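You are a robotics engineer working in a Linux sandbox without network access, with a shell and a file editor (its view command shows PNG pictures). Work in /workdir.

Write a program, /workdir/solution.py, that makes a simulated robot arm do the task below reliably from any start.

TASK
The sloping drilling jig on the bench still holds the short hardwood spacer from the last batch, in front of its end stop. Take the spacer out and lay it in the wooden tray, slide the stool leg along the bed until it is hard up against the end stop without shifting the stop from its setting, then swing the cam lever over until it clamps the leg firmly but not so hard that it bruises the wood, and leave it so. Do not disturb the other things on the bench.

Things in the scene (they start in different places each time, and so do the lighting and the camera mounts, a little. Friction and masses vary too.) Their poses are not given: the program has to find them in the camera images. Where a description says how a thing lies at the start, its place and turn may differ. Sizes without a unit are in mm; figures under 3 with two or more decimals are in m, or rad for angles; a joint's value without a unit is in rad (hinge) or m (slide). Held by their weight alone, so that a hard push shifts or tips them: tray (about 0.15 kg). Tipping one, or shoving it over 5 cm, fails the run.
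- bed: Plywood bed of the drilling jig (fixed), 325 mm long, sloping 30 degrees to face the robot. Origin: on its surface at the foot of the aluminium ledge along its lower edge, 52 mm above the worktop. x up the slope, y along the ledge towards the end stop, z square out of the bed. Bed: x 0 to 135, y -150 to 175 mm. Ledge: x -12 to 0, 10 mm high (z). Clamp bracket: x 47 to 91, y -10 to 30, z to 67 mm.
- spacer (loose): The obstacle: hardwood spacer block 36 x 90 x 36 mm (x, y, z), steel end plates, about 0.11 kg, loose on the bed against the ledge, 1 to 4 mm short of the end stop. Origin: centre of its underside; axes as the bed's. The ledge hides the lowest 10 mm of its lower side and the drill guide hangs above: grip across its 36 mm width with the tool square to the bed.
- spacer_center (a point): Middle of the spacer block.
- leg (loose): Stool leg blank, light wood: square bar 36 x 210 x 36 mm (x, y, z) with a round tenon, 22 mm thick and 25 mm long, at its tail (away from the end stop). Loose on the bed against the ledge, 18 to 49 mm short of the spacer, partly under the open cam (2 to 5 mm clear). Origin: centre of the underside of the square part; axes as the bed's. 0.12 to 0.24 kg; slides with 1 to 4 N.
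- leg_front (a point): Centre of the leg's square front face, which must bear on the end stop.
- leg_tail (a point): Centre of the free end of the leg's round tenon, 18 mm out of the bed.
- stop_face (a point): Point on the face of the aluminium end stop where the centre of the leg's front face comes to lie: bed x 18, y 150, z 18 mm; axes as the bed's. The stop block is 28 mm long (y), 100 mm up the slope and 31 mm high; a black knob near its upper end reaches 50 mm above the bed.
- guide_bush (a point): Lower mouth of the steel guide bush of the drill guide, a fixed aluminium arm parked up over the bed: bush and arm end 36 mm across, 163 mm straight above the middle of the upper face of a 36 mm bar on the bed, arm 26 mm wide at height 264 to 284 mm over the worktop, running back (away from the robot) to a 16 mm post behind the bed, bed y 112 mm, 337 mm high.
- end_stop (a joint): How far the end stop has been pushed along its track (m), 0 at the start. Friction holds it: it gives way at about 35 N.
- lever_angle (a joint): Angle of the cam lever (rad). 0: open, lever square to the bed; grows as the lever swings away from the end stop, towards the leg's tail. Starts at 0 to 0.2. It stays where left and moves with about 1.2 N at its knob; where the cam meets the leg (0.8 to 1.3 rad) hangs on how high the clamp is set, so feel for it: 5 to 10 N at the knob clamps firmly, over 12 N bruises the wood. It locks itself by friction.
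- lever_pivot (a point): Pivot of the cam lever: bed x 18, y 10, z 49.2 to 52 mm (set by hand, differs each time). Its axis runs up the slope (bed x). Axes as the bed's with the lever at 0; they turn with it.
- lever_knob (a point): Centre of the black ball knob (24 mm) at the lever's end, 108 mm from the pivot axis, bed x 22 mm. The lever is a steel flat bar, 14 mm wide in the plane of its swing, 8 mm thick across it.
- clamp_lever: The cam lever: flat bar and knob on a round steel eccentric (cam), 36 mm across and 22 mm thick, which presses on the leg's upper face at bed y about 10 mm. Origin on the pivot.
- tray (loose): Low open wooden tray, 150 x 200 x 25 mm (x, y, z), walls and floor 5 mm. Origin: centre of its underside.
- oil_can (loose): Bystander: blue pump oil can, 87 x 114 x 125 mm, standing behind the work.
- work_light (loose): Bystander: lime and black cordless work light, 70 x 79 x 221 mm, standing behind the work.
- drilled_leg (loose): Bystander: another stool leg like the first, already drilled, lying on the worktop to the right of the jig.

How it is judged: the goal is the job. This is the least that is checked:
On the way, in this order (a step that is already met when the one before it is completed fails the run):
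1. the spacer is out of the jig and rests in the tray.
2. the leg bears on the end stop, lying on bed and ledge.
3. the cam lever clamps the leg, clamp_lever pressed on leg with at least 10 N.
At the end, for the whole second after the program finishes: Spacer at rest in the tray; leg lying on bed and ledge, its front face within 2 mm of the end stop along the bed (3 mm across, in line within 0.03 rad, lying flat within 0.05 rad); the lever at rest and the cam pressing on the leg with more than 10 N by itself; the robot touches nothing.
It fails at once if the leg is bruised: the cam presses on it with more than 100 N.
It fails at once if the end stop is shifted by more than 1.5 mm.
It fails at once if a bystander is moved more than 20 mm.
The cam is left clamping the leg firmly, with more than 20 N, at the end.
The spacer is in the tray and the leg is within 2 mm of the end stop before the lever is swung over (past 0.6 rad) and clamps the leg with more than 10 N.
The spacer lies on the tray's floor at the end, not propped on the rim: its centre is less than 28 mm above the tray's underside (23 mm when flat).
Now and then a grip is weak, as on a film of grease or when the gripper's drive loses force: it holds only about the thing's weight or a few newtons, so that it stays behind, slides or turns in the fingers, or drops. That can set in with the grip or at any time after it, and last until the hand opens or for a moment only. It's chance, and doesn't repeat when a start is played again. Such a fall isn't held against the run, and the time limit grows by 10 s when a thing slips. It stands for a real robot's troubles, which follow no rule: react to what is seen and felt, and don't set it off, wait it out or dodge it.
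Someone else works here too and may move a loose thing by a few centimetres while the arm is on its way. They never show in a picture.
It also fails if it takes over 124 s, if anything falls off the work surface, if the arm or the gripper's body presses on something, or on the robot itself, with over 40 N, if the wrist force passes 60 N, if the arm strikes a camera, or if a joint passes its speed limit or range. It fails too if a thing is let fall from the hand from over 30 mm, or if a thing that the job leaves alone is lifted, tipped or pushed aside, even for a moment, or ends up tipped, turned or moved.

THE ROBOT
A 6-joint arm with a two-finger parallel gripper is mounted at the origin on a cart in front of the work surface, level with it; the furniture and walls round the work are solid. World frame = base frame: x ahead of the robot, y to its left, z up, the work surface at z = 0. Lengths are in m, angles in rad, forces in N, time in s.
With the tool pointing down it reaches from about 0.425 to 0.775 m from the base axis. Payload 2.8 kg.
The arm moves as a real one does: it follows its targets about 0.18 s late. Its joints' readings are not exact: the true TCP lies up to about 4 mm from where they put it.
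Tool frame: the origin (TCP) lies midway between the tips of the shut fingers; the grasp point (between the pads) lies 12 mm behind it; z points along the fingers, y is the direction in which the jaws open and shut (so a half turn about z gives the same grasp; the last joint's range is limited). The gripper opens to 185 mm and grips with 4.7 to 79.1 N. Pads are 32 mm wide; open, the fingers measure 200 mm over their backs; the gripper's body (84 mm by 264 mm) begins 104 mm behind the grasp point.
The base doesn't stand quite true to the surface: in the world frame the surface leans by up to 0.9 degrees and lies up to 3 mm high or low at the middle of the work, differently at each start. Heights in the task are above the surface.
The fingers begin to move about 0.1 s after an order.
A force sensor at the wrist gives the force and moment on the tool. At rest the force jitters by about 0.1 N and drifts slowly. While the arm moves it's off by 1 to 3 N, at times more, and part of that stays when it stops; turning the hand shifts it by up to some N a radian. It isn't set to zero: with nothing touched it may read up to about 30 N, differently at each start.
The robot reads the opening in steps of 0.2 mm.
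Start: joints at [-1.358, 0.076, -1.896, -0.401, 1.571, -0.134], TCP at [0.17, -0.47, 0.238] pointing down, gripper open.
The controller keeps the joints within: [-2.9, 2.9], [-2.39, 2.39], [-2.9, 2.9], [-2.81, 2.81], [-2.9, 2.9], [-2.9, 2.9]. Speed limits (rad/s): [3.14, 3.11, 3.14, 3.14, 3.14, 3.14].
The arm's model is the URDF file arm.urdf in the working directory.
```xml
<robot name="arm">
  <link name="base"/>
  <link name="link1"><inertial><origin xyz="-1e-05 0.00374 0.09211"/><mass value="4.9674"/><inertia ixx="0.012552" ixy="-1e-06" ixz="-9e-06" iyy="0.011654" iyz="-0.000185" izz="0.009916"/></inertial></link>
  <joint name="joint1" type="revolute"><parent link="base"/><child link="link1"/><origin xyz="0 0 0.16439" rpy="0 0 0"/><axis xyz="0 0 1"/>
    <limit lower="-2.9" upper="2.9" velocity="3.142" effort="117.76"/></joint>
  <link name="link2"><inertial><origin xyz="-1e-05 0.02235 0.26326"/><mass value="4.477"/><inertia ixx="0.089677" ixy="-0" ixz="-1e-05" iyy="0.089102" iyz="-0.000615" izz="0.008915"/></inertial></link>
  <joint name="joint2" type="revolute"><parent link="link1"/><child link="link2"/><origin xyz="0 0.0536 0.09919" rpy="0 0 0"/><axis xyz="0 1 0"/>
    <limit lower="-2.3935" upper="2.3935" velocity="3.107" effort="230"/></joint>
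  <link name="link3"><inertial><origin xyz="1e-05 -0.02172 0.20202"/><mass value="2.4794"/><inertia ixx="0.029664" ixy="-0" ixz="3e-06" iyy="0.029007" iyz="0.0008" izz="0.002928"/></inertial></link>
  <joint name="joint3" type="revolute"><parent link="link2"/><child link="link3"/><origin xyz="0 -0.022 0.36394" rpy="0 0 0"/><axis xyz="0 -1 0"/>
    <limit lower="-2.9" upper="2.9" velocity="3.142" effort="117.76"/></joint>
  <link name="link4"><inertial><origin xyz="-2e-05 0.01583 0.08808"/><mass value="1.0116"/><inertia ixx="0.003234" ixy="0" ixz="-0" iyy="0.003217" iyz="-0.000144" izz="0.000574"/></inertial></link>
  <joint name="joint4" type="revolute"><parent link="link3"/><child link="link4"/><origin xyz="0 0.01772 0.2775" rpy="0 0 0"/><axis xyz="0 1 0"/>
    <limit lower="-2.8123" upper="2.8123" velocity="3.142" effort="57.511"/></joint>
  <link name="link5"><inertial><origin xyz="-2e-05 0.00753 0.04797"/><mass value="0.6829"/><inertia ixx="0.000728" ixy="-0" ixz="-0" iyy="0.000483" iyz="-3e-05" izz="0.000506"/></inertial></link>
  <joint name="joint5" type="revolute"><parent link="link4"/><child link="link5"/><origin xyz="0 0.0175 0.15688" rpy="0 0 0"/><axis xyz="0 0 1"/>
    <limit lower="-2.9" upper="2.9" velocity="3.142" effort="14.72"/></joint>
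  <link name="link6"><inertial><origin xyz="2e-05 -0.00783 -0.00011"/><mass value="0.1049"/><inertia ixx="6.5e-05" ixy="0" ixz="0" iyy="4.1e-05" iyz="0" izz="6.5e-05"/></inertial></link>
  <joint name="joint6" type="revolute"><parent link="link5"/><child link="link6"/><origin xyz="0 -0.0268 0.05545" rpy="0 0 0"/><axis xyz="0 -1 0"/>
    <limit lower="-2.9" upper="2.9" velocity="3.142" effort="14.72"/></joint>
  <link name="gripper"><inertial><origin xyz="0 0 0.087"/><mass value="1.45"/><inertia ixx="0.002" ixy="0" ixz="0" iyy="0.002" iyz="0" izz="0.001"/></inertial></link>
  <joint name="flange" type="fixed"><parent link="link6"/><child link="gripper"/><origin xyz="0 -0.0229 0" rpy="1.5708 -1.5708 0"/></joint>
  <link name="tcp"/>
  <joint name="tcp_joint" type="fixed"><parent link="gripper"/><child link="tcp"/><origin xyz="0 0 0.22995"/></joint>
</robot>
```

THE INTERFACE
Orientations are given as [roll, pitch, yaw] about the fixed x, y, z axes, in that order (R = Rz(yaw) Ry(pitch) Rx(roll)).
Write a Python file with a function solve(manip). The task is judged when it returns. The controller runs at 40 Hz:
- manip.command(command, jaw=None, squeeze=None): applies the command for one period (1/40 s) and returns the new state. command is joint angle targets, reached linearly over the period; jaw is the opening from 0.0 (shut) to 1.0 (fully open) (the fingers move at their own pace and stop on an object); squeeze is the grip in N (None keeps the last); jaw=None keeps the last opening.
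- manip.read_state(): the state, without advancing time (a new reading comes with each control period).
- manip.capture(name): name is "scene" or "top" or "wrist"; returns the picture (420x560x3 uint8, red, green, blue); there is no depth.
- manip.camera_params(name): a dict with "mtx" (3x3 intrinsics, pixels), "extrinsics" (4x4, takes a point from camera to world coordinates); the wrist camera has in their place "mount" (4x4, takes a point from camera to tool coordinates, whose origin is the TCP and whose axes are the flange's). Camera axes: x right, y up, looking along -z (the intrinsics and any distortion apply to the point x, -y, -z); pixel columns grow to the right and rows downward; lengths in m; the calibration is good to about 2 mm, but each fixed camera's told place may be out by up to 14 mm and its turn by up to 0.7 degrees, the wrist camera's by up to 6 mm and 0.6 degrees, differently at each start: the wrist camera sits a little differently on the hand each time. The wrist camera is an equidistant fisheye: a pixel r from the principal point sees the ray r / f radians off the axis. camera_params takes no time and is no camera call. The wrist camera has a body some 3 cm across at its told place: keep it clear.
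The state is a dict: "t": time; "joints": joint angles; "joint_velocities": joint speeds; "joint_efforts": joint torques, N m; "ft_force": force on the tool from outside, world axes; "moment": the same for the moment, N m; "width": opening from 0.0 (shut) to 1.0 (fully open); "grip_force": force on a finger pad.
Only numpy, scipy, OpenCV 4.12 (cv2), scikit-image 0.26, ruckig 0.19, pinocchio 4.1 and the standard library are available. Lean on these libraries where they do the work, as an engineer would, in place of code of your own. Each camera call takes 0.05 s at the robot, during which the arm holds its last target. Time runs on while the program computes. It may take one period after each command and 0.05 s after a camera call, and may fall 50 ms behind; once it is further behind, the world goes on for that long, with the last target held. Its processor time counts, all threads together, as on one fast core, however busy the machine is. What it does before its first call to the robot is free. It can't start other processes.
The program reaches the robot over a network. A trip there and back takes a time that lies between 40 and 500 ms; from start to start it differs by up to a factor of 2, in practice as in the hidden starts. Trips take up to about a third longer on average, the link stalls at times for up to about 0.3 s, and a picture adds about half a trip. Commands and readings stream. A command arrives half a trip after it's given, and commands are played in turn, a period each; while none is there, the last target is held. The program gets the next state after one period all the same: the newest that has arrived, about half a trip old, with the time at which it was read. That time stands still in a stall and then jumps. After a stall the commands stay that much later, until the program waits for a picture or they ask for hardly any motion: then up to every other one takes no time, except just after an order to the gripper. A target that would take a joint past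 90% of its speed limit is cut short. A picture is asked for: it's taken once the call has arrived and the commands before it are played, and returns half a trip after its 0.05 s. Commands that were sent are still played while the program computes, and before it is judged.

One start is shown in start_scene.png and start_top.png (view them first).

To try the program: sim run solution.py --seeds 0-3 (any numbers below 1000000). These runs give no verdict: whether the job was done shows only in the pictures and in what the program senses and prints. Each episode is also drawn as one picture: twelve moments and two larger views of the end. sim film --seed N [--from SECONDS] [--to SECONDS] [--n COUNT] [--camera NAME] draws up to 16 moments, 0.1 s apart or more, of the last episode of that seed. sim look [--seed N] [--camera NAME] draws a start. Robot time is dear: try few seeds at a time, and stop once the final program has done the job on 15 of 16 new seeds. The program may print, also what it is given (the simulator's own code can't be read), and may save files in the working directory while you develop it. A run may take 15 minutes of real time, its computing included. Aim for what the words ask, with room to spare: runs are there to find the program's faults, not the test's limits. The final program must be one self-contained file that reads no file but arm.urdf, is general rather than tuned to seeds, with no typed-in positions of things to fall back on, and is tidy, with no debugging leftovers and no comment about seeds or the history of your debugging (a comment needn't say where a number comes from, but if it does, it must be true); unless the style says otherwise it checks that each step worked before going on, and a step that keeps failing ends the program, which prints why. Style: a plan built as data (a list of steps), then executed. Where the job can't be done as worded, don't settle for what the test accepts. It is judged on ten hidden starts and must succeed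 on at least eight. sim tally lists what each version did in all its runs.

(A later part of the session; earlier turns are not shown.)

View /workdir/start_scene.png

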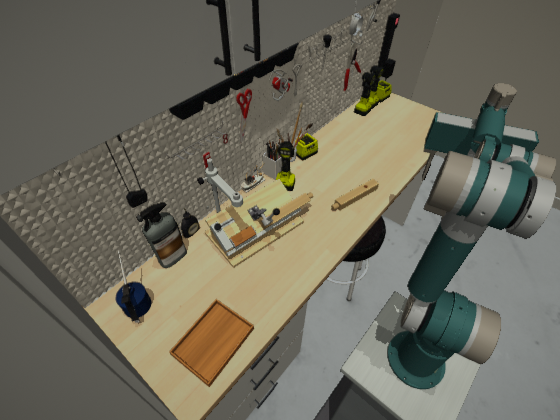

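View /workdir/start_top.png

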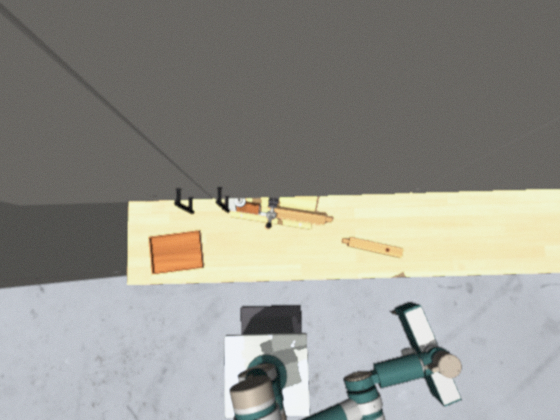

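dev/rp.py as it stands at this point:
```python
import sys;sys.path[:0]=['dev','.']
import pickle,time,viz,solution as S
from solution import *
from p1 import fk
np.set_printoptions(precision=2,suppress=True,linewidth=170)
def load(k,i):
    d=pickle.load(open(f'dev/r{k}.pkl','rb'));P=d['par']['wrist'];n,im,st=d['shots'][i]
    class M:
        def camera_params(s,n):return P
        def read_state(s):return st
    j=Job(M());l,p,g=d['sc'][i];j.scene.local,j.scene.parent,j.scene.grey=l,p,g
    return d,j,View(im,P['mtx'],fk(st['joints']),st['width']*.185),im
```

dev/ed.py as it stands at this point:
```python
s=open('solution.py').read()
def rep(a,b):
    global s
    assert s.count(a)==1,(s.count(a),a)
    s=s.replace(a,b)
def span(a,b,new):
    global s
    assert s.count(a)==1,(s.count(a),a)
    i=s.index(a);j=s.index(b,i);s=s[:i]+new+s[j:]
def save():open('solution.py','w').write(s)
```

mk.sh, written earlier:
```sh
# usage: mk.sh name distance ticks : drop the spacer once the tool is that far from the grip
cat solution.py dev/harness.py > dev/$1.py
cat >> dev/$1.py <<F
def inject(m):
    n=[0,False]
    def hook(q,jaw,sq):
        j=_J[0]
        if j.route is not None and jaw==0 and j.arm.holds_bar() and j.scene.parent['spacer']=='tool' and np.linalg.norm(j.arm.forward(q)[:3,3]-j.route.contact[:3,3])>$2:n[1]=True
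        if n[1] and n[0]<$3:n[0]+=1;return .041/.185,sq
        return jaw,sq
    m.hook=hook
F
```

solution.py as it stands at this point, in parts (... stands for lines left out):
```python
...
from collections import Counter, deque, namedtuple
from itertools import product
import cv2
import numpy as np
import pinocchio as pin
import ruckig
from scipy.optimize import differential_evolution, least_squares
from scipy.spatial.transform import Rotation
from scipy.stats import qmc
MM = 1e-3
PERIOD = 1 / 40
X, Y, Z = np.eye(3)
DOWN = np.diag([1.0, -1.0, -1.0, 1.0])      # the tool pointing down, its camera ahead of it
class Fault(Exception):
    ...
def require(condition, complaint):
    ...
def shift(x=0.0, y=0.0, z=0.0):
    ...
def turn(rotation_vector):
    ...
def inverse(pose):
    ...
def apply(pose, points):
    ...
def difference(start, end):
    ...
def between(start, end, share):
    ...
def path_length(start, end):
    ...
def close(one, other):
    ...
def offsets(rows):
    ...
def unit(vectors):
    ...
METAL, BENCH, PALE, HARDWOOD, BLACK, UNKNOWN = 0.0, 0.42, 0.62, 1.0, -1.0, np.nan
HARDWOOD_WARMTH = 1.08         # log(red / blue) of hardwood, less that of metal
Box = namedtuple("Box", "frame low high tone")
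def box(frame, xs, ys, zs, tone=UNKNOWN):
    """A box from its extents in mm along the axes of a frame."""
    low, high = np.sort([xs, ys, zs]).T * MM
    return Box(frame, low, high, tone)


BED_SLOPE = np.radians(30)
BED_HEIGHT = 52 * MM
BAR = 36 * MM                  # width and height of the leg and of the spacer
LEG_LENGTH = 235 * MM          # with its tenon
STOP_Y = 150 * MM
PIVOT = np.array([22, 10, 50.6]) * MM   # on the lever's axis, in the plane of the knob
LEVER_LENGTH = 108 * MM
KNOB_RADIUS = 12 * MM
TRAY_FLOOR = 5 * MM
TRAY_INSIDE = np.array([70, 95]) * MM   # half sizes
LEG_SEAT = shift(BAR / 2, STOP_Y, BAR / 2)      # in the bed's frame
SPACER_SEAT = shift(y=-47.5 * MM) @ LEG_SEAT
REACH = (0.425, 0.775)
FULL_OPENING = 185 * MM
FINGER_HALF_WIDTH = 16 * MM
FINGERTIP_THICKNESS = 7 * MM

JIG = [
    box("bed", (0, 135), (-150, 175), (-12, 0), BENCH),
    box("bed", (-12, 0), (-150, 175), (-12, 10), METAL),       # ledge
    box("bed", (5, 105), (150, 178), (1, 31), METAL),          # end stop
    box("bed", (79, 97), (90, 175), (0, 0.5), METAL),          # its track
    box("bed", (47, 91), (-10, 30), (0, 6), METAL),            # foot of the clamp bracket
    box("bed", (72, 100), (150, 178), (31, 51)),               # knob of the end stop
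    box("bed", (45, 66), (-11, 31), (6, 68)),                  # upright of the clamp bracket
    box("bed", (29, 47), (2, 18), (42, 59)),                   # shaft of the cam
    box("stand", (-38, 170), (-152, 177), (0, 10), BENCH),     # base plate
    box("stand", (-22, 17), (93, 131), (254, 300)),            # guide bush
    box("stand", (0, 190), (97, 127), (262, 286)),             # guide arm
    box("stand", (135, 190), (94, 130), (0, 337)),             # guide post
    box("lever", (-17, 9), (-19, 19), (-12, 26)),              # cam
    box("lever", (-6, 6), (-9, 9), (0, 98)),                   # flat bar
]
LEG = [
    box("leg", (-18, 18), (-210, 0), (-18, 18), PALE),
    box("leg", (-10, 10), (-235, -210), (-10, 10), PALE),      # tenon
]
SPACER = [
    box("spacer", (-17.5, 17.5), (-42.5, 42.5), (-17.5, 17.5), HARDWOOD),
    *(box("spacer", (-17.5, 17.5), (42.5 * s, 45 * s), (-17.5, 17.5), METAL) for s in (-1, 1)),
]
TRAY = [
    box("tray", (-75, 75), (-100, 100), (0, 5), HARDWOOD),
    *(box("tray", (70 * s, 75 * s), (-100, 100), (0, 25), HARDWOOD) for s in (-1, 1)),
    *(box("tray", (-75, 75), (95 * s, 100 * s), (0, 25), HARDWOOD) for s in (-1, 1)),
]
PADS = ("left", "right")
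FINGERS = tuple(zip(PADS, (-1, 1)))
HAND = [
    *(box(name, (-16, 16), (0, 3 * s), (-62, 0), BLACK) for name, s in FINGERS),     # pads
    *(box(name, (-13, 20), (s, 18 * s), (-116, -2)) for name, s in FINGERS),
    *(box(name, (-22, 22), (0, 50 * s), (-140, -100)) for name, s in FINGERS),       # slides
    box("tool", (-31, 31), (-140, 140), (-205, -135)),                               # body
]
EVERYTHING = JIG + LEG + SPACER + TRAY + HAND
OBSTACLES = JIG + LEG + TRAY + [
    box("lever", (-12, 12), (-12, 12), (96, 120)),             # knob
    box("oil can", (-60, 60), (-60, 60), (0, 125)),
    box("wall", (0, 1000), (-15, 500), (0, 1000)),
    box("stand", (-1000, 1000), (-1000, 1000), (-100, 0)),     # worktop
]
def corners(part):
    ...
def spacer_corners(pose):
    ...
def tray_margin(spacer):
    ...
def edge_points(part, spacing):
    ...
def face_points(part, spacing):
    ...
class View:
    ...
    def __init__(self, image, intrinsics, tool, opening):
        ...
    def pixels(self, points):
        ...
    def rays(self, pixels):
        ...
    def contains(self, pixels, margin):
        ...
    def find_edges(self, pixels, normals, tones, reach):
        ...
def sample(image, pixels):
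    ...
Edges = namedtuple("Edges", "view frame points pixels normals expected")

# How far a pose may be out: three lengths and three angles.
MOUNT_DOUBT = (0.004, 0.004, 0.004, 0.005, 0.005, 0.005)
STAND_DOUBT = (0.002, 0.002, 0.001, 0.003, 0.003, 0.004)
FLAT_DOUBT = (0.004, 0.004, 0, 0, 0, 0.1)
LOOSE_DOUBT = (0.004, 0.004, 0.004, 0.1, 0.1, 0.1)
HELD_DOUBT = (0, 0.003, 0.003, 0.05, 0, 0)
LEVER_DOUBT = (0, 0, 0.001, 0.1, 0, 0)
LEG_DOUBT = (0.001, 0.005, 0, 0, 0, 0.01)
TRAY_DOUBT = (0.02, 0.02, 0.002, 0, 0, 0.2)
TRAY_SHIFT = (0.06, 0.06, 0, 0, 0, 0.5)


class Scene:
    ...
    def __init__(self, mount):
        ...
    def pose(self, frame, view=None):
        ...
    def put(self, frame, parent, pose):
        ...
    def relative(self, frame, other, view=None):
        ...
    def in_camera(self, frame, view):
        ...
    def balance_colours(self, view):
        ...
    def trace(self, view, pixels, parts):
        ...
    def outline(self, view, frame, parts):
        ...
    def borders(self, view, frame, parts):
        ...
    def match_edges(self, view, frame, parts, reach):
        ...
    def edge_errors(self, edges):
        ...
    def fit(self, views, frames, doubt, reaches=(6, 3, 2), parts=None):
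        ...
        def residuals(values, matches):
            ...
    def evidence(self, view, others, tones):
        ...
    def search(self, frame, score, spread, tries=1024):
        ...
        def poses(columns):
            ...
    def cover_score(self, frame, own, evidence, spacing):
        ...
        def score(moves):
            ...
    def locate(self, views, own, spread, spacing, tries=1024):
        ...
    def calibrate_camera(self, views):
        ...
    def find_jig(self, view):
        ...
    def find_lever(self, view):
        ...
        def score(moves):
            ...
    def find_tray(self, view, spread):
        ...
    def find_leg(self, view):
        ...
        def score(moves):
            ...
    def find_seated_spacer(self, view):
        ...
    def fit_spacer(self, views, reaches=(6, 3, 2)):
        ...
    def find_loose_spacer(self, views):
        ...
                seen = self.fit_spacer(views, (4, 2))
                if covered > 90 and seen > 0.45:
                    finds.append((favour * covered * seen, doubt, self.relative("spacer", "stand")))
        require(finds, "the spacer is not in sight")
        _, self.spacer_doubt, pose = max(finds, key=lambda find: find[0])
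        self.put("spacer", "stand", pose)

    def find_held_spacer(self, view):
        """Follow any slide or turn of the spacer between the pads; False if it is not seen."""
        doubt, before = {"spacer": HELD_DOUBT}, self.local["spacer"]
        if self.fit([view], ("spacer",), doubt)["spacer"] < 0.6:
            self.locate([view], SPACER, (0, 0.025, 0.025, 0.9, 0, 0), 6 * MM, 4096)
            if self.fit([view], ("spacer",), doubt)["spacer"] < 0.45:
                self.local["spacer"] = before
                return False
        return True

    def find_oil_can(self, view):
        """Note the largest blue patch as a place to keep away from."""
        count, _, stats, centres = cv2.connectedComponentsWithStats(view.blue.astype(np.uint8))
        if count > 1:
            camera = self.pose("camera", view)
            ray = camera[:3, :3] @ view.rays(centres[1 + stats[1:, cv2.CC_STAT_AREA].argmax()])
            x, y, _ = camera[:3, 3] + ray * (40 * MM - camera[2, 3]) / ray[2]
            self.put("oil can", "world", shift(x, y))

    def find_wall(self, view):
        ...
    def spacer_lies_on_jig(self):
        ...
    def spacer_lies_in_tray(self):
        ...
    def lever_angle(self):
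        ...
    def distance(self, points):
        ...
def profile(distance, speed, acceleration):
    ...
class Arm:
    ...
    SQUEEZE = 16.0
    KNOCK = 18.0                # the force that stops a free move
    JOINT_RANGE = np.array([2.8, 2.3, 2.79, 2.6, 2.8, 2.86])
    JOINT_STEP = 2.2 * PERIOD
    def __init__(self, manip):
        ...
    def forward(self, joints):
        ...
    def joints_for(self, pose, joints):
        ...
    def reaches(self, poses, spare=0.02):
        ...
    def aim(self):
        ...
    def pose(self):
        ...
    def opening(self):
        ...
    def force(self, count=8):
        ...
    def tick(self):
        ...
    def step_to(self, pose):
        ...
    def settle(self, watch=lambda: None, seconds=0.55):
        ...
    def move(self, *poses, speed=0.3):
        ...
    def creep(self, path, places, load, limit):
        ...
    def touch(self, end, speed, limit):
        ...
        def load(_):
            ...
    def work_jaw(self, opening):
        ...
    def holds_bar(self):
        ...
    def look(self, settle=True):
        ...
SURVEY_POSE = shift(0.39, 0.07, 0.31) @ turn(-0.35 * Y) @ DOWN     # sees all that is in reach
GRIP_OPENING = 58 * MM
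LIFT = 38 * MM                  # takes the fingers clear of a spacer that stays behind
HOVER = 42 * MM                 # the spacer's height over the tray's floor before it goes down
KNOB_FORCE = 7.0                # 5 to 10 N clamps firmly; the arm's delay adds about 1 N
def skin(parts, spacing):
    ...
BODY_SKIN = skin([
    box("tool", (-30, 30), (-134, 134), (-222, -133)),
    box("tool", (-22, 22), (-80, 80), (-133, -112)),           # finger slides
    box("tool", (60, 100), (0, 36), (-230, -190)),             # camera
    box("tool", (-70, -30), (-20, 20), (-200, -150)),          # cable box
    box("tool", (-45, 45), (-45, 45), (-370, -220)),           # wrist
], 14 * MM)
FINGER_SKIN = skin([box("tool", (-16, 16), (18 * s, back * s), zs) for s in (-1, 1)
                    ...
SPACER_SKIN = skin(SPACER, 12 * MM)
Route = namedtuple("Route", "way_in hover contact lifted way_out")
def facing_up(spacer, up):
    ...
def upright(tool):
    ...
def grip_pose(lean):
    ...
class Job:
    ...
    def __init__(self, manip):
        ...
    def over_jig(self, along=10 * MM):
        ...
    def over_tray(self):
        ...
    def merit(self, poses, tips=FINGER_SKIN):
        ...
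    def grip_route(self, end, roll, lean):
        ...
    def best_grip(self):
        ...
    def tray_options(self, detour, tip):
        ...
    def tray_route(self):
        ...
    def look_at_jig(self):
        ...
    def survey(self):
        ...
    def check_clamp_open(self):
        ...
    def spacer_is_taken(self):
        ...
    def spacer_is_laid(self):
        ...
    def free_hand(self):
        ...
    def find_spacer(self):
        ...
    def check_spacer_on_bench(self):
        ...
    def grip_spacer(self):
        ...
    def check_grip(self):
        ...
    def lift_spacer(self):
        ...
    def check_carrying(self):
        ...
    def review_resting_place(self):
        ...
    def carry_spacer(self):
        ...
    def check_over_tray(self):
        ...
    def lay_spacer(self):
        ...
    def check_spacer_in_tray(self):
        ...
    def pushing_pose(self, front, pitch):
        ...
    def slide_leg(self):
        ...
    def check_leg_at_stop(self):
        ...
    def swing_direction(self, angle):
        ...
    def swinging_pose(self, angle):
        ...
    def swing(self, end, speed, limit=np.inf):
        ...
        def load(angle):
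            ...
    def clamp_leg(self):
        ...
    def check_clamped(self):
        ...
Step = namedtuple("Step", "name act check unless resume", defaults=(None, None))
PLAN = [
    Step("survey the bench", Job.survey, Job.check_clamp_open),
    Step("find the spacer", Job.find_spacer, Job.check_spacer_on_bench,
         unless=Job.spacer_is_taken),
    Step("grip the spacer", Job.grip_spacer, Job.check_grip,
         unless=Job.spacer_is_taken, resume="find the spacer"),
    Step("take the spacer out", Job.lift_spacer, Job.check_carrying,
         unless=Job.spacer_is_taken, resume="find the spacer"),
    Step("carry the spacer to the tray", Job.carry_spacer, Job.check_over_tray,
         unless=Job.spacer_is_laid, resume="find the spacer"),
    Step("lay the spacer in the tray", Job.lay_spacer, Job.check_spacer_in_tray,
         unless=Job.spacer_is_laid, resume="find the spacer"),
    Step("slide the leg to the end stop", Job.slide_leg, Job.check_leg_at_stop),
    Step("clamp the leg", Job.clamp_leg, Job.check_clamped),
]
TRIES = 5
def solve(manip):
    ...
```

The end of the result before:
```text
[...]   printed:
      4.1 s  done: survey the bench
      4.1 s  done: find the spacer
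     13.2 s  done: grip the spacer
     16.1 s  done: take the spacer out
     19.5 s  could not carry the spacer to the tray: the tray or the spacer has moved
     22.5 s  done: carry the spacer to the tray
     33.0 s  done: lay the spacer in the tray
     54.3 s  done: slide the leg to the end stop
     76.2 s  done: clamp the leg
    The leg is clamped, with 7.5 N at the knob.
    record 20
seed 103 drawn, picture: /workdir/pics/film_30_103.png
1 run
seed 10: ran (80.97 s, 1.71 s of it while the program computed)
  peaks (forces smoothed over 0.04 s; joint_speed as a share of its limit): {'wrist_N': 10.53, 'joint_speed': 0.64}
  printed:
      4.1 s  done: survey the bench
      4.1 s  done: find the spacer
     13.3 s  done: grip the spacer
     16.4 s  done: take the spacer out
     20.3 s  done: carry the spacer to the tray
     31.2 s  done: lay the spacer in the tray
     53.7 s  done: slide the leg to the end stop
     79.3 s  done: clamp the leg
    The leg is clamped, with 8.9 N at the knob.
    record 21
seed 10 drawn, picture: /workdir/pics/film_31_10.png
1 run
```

```bash
cd /workdir; grep -h "fit 1 spacer=.*spacer\[ *-[0-9]" dev/r20.txt dev/r21.txt; bash dev/mk.sh slipA 0.03 4; bash dev/mk.sh slipB 0.16 4; sed -i 's/return .041\/.185,sq/return .04\/.185,sq/' dev/slip[AB].py; sim run dev/slipB.py --seeds 112;  grep -h "fit 1 spacer=" dev/r22.txt
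```

```text
15.3 fit 1 spacer=0.87 | spacer[-9.4 -0.   3.2] d[-1.4 -0.   1.7] r0.035
19.5 fit 1 spacer=0.78 | spacer[-11.   -0.    4.3] d[-1.6 -0.   1.1] r0.016
22.5 fit 1 spacer=0.77 | spacer[-11.   -0.    4.7] d[-0.1 -0.   0.4] r0.005
15.6 fit 1 spacer=0.91 | spacer[-8.2 -0.   2.1] d[-0.2 -0.   0.5] r0.015
20.3 fit 1 spacer=0.89 | spacer[-8.4 -0.   2.5] d[-0.2 -0.   0.4] r0.002
seed 112: ran (84.0 s, 1.69 s of it while the program computed)
  peaks (forces smoothed over 0.04 s; joint_speed as a share of its limit): {'wrist_N': 10.04, 'joint_speed': 0.66}
  printed:
      4.2 s  done: survey the bench
      4.2 s  done: find the spacer
     13.5 s  done: grip the spacer
     16.8 s  done: take the spacer out
     20.9 s  done: carry the spacer to the tray
     32.1 s  done: lay the spacer in the tray
     54.9 s  done: slide the leg to the end stop
     82.3 s  done: clamp the leg
    The leg is clamped, with 8.4 N at the knob.
    record 22
seed 112 drawn, picture: /workdir/pics/film_32_112.png
1 run
4.2 fit 1 spacer=0.84 | spacer[ 18.3 102.9  18. ] d[ 1.2 -0.4  0. ] r0.002
9.6 fit 1 spacer=0.80 | spacer[ 17.8 103.7  18. ] d[-0. -0.  0.] r0.000
15.9 fit 1 spacer=0.93 | spacer[-8.6 -0.   2.8] d[-0.6 -0.   1.3] r0.003
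20.9 fit 1 spacer=0.92 | spacer[-8.7 -0.   2.9] d[-0.  -0.   0.1] r0.002
32.1 fit 1 spacer=0.86 | spacer[  0.7 -40.   23. ] d[0.7 0.1 0. ] r0.005
```

```bash
cd /workdir; bash dev/mk.sh slipA 0.03 5; bash dev/mk.sh slipB 0.16 5; sed -i 's/return .041\/.185,sq/return .0368\/.185,4.7/' dev/slip[AB].py; echo "PLAN[:]=PLAN[:6]" | tee -a dev/slipA.py >> dev/slipB.py; sim run dev/slipA.py --seeds 105; sim run dev/slipB.py --seeds 121;  grep -h "fit 1 spacer=" dev/r23.txt dev/r24.txt
```

```text
seed 105: ran (36.93 s, 2.26 s of it while the program computed)
  peaks (forces smoothed over 0.04 s; joint_speed as a share of its limit): {'wrist_N': 11.68, 'joint_speed': 0.55}; upsets: ['tray was moved 29 mm at 18.6 s']
  printed:
      4.3 s  done: survey the bench
      4.3 s  done: find the spacer
     13.6 s  done: grip the spacer
     16.7 s  done: take the spacer out
     20.7 s  could not carry the spacer to the tray: the tray or the spacer has moved
     23.8 s  done: carry the spacer to the tray
     35.2 s  done: lay the spacer in the tray
    The leg is clamped, with 0.0 N at the knob.
    record 23
seed 105 drawn, picture: /workdir/pics/film_33_105.png
1 run
seed 121: ran (37.18 s, 2.28 s of it while the program computed)
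  peaks (forces smoothed over 0.04 s; joint_speed as a share of its limit): {'wrist_N': 3.47, 'joint_speed': 0.67}; upsets: ['tray was moved 15 mm at 18.4 s']
  printed:
      4.4 s  done: survey the bench
      4.4 s  done: find the spacer
     13.7 s  done: grip the spacer
     17.1 s  done: take the spacer out
     21.0 s  could not carry the spacer to the tray: the tray or the spacer has moved
     24.5 s  done: carry the spacer to the tray
     35.4 s  done: lay the spacer in the tray
    The leg is clamped, with 0.0 N at the knob.
    record 24
seed 121 drawn, picture: /workdir/pics/film_34_121.png
1 run
4.3 fit 1 spacer=0.91 | spacer[ 18.  103.2  18. ] d[ 0.9 -0.   0. ] r0.015
9.6 fit 1 spacer=0.87 | spacer[ 18.  103.5  18. ] d[0. 0. 0.] r0.000
15.9 fit 1 spacer=0.85 | spacer[-9.  -0.   2.8] d[-1.  -0.   1.3] r0.050
20.7 fit 1 spacer=0.81 | spacer[-9.1 -0.   3.1] d[-0.1 -0.   0.2] r0.001
23.8 fit 1 spacer=0.78 | spacer[-9.3 -0.   3.3] d[-0.2 -0.   0.3] r0.002
35.2 fit 1 spacer=0.95 | spacer[  1.8 -40.4  23. ] d[ 0.6 -0.9  0. ] r0.001
4.4 fit 1 spacer=0.87 | spacer[ 18.2 101.6  18. ] d[ 0.9 -0.1  0. ] r0.005
9.8 fit 1 spacer=0.96 | spacer[ 17.9 102.3  18. ] d[-0. -0.  0.] r0.000
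16.1 fit 1 spacer=0.83 | spacer[-9.3 -0.   2.2] d[-1.2 -0.   0.7] r0.009
21.0 fit 1 spacer=0.82 | spacer[-9.3 -0.   2. ] d[-0.  -0.  -0.2] r0.003
24.5 fit 1 spacer=0.85 | spacer[-9.2 -0.   1.9] d[ 0.1  0.  -0.1] r0.002
35.4 fit 1 spacer=0.84 | spacer[ 0.6  0.7 23. ] d[0.7 0.6 0. ] r0.000
```

```bash
cd /workdir; export OMP_NUM_THREADS=1; python - <<'E'
import sys;sys.path[:0]=['dev']
from rp import *
for k in (21,22,23):
  for i in (3,4):
    d,j,v,im=load(k,i);sc=j.scene
    if i==4:sc.find_tray(v,TRAY_SHIFT)
    sc.find_held_spacer(v);T=sc.local['spacer'];o=[]
    for dz,a in ((.005,0),(.01,0),(.016,.1),(0,.2),(.004,.4),(.004,-.4),(.01,.7)):
        sc.local['spacer']=T@inverse(shift(z=-dz)@turn(a*X));ok=sc.find_held_spacer(v);e=difference(T,sc.local['spacer']);o.append((ok,round(np.linalg.norm(e[0])*1e3),round(float(e[1][0]),2)))
    print(k,i,o)
d,j,v,im=load(24,6);print(j.scene.pose('tray')[2,3])
for c,s in d['log'][::6]:
    if 27<s['t']<31.8:print(round(s['t'],2),fk(c)[2,3].round(4),fk(s['joints'])[2,3].round(4),s['ft_force'],round(s['width']*185,1))
E
```

```text
21 3 [(True, 1, 0.01), (True, 4, 0.04), (True, 5, 0.05), (True, 0, -0.19), (True, 4, -0.39), (True, 2, 0.02), (True, 0, -0.01)]
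21 4 [(True, 2, 0.02), (True, 5, 0.05), (True, 6, 0.07), (True, 0, -0.19), (True, 3, -0.39), (True, 6, 0.07), (True, 6, 0.08)]
22 3 [(True, 1, 0.01), (True, 4, 0.06), (True, 5, 0.06), (True, 0, -0.19), (True, 4, 0.05), (True, 4, 0.06), (True, 4, 0.05)]
22 4 [(True, 2, 0.02), (True, 2, 0.03), (True, 3, 0.04), (True, 0, -0.19), (True, 4, -0.39), (True, 2, 0.03), (True, 2, 0.03)]
23 3 [(True, 2, 0.02), (True, 6, 0.07), (True, 7, 0.07), (True, 1, -0.19), (True, 3, -0.4), (True, 8, 0.08), (True, 6, 0.06)]
23 4 [(True, 2, 0.02), (True, 3, 0.04), (True, 3, 0.04), (True, 1, -0.2), (True, 4, -0.4), (False, 4, 0.4), (True, 4, 0.05)]
-0.0024700835201550944
27.07 0.0379 0.0467 [ -8.31 -10.39  -1.45] 36.0
27.21 0.0358 0.0447 [ -8.32 -10.19  -1.6 ] 36.0
27.36 0.0337 0.0426 [ -8.03 -10.32  -1.35] 36.0
27.53 0.0323 0.0401 [ -8.03 -10.35  -1.35] 36.0
27.68 0.0323 0.038 [-8.07 -9.95 -1.43] 36.0
27.82 0.0323 0.0361 [ -7.81 -10.43  -1.42] 36.0
27.94 0.0323 0.0345 [ -8.05 -10.14  -1.55] 36.0
28.12 0.0323 0.0326 [ -8.25 -10.28  -1.47] 36.0
28.27 0.0323 0.0324 [ -8.15 -10.    -1.55] 36.0
28.37 0.0317 0.0325 [ -8.19 -10.06  -1.69] 36.0
28.57 0.0311 0.0324 [ -8.31 -10.15  -1.59] 36.0
28.72 0.0305 0.0324 [ -8.26 -10.13  -1.59] 36.0
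28.86 0.0299 0.0323 [ -8.25 -10.26  -1.58] 36.0
29.01 0.0293 0.0319 [-8.31 -9.86 -1.49] 36.0
29.13 0.0287 0.0313 [ -8.28 -10.    -1.49] 36.0
29.31 0.0281 0.0306 [ -8.04 -10.21  -1.58] 36.0
29.48 0.0275 0.0299 [ -8.28 -10.27  -1.33] 36.0
29.62 0.0269 0.0296 [ -8.28 -10.13  -0.33] 36.0
29.77 0.0263 0.0294 [ -8.59 -10.41   0.98] 36.0
29.92 0.0262 0.0287 [ -8.46 -10.55   0.93] 36.0
30.07 0.0262 0.028 [ -8.37 -10.41   0.81] 36.0
30.23 0.0262 0.0273 [ -8.34 -10.79   0.72] 36.0
30.38 0.0262 0.0267 [ -8.39 -10.74   0.55] 36.0
30.52 0.0262 0.0263 [ -8.26 -10.87   0.82] 36.0
30.66 0.0263 0.0263 [ -8.41 -10.71   0.81] 36.0
30.78 0.0263 0.0263 [ -8.4  -10.69   0.73] 36.0
30.97 0.0263 0.0263 [ -8.41 -10.68   0.88] 36.0
31.13 0.0263 0.0262 [ -8.48 -10.67   0.76] 36.0
31.24 0.0263 0.0262 [ -8.23 -10.17  -0.56] 43.7
31.43 0.0263 0.0262 [ -8.14 -10.26  -0.4 ] 57.6
31.56 0.0267 0.0262 [ -8.11 -10.3   -0.48] 57.9
31.69 0.0359 0.0262 [ -8.11 -10.29  -0.32] 57.9
```

```bash
cd /workdir; export OMP_NUM_THREADS=1; python - <<'E'
import sys;sys.path[:0]=['dev']
from ed import *
rep('box("tool", (-31, 31), (-140, 140), (-205, -135)), ','box("tool", (-28, 28), (-140, 140), (-205, -140)), ')
rep('HELD_DOUBT = (0, 0.003, 0.003, 0.05, 0, 0)','HELD_DOUBT = (0, 0.004, 0.004, 0.25, 0, 0)')
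span('    def find_held_spacer','    def find_oil_can','''    def fit_held_spacer(self, view):
        """Refine its pose between the pads; True if its end plates are then where expected."""
        self.fit([view], ("spacer",), {"spacer": HELD_DOUBT}, (10, 5, 2))
        points, pixels, normals, tones = self.borders(view, "spacer", EVERYTHING)
        plates = abs(points[:, 1]) > 42 * MM
        return plates.any() and view.find_edges(pixels, normals, tones, 2)[1][plates].mean() > 0.6

    def find_held_spacer(self, view):
        """Follow any slide or turn of the spacer between the pads; False if it is not seen."""
        before = self.local["spacer"]
        if not self.fit_held_spacer(view):
            self.local["spacer"] = before
            self.locate([view], SPACER, (0, 0.025, 0.025, 0.9, 0, 0), 6 * MM, 4096)
            if not self.fit_held_spacer(view):
                self.local["spacer"] = before
                return False
        return True

''')
save()
E
cat > dev/t9.py <<'E'
from rp import *
for k in (16,17,18,19,20,21,22,23,24):
  for i in (3,4):
    d,j,v,im=load(k,i);sc=j.scene;G=inverse(grip_pose(.7));G=sc.local['spacer']
    if i==4:sc.find_tray(v,TRAY_SHIFT)
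    ok=sc.find_held_spacer(v);T=sc.local['spacer'];o=[]
    P,px,n,tn=sc.borders(v,'spacer',EVERYTHING);pl=abs(P[:,1])>.042;sh=v.find_edges(px,n,tn,2)[1][pl].mean()
    for dz,a in ((.01,0),(.016,.1),(0,.2),(.004,.4),(.004,-.4),(.01,.7)):
        sc.local['spacer']=T@inverse(shift(z=-dz)@turn(a*X));k2=sc.find_held_spacer(v);e=difference(T,sc.local['spacer']);o.append((int(k2),round(np.linalg.norm(e[0])*1e3),round(float(e[1][0]),2)))
    print(k,i,ok,pl.sum(),round(sh,2),'sag',round((-BAR/2-spacer_corners(inverse(G)@T)[:,2].min())*1e3,1),round(difference(G,T)[1][0],2),o)
E
python dev/t9.py
```

```text
16 3 True 60 0.95 sag 2.6 -0.03 [(1, 0, -0.0), (1, 1, 0.0), (1, 0, -0.0), (1, 7, -0.28), (1, 0, 0.0), (1, 1, 0.0)]
16 4 True 66 0.97 sag 1.6 -0.02 [(1, 0, 0.0), (1, 20, 0.2), (1, 5, -0.27), (1, 7, -0.29), (1, 3, 0.23), (1, 3, 0.03)]
17 3 True 51 0.78 sag 3.0 -0.02 [(1, 2, 0.03), (1, 6, 0.08), (1, 1, -0.01), (1, 0, 0.0), (1, 1, 0.01), (1, 1, 0.01)]
17 4 True 50 0.92 sag 1.3 -0.02 [(1, 5, 0.07), (1, 43, 0.18), (1, 0, -0.0), (1, 0, -0.0), (1, 0, -0.0), (1, 0, 0.0)]
18 3 True 61 0.72 sag 2.4 -0.03 [(1, 1, 0.01), (1, 1, 0.01), (1, 1, -0.01), (1, 0, -0.01), (1, 0, -0.0), (1, 0, 0.0)]
18 4 True 63 0.81 sag 1.6 -0.02 [(1, 1, 0.02), (1, 4, 0.05), (1, 0, -0.01), (1, 0, -0.0), (1, 32, 0.09), (1, 36, 0.14)]
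19 3 True 47 0.87 sag 2.7 -0.03 [(1, 1, 0.02), (1, 4, 0.06), (1, 0, -0.0), (1, 6, -0.59), (1, 0, 0.0), (1, 17, -0.56)]
19 4 True 48 0.88 sag 3.8 -0.04 [(1, 3, 0.05), (1, 10, 0.13), (1, 1, -0.02), (1, 5, -0.54), (1, 1, -0.01), (1, 34, 0.02)]
20 3 True 73 0.86 sag 3.7 0.03 [(1, 1, 0.0), (1, 0, 0.0), (1, 0, -0.0), (1, 0, 0.0), (1, 0, 0.0), (1, 0, 0.0)]
20 4 True 75 0.8 sag 2.6 0.01 [(1, 1, 0.0), (1, 1, 0.01), (1, 0, -0.0), (1, 0, -0.0), (1, 0, 0.0), (1, 0, -0.0)]
21 3 True 48 0.88 sag 1.6 -0.02 [(1, 1, 0.01), (1, 4, 0.06), (1, 0, -0.0), (1, 6, -0.58), (1, 0, 0.0), (1, 0, 0.0)]
21 4 True 51 0.92 sag 0.7 -0.01 [(1, 1, 0.01), (1, 3, 0.03), (1, 0, -0.01), (1, 1, 0.01), (1, 0, 0.01), (1, 34, 0.08)]
22 3 True 63 0.83 sag 2.2 -0.02 [(1, 1, 0.01), (1, 0, 0.0), (1, 1, -0.01), (1, 0, -0.01), (1, 1, -0.01), (1, 0, -0.0)]
22 4 True 67 0.81 sag 0.7 -0.01 [(1, 2, 0.03), (1, 1, 0.0), (1, 2, -0.03), (1, 0, -0.0), (1, 2, 0.21), (1, 34, 0.09)]
23 3 True 76 0.72 sag 3.9 0.04 [(1, 1, 0.0), (1, 2, 0.02), (1, 0, -0.0), (1, 12, -0.36), (1, 0, -0.0), (1, 0, -0.0)]
23 4 True 81 0.79 sag 1.2 -0.01 [(1, 1, 0.01), (0, 16, -0.1), (1, 0, -0.0), (0, 4, -0.4), (0, 4, 0.4), (0, 10, -0.7)]
24 3 True 67 0.84 sag 3.5 -0.03 [(1, 1, 0.01), (1, 2, 0.01), (1, 0, -0.01), (1, 12, -0.33), (1, 0, 0.0), (1, 13, -0.35)]
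24 4 True 70 0.84 sag 1.5 -0.02 [(1, 1, 0.01), (1, 15, -0.07), (0, 0, -0.2), (1, 0, 0.0), (1, 32, 0.87), (1, 0, 0.0)]
```

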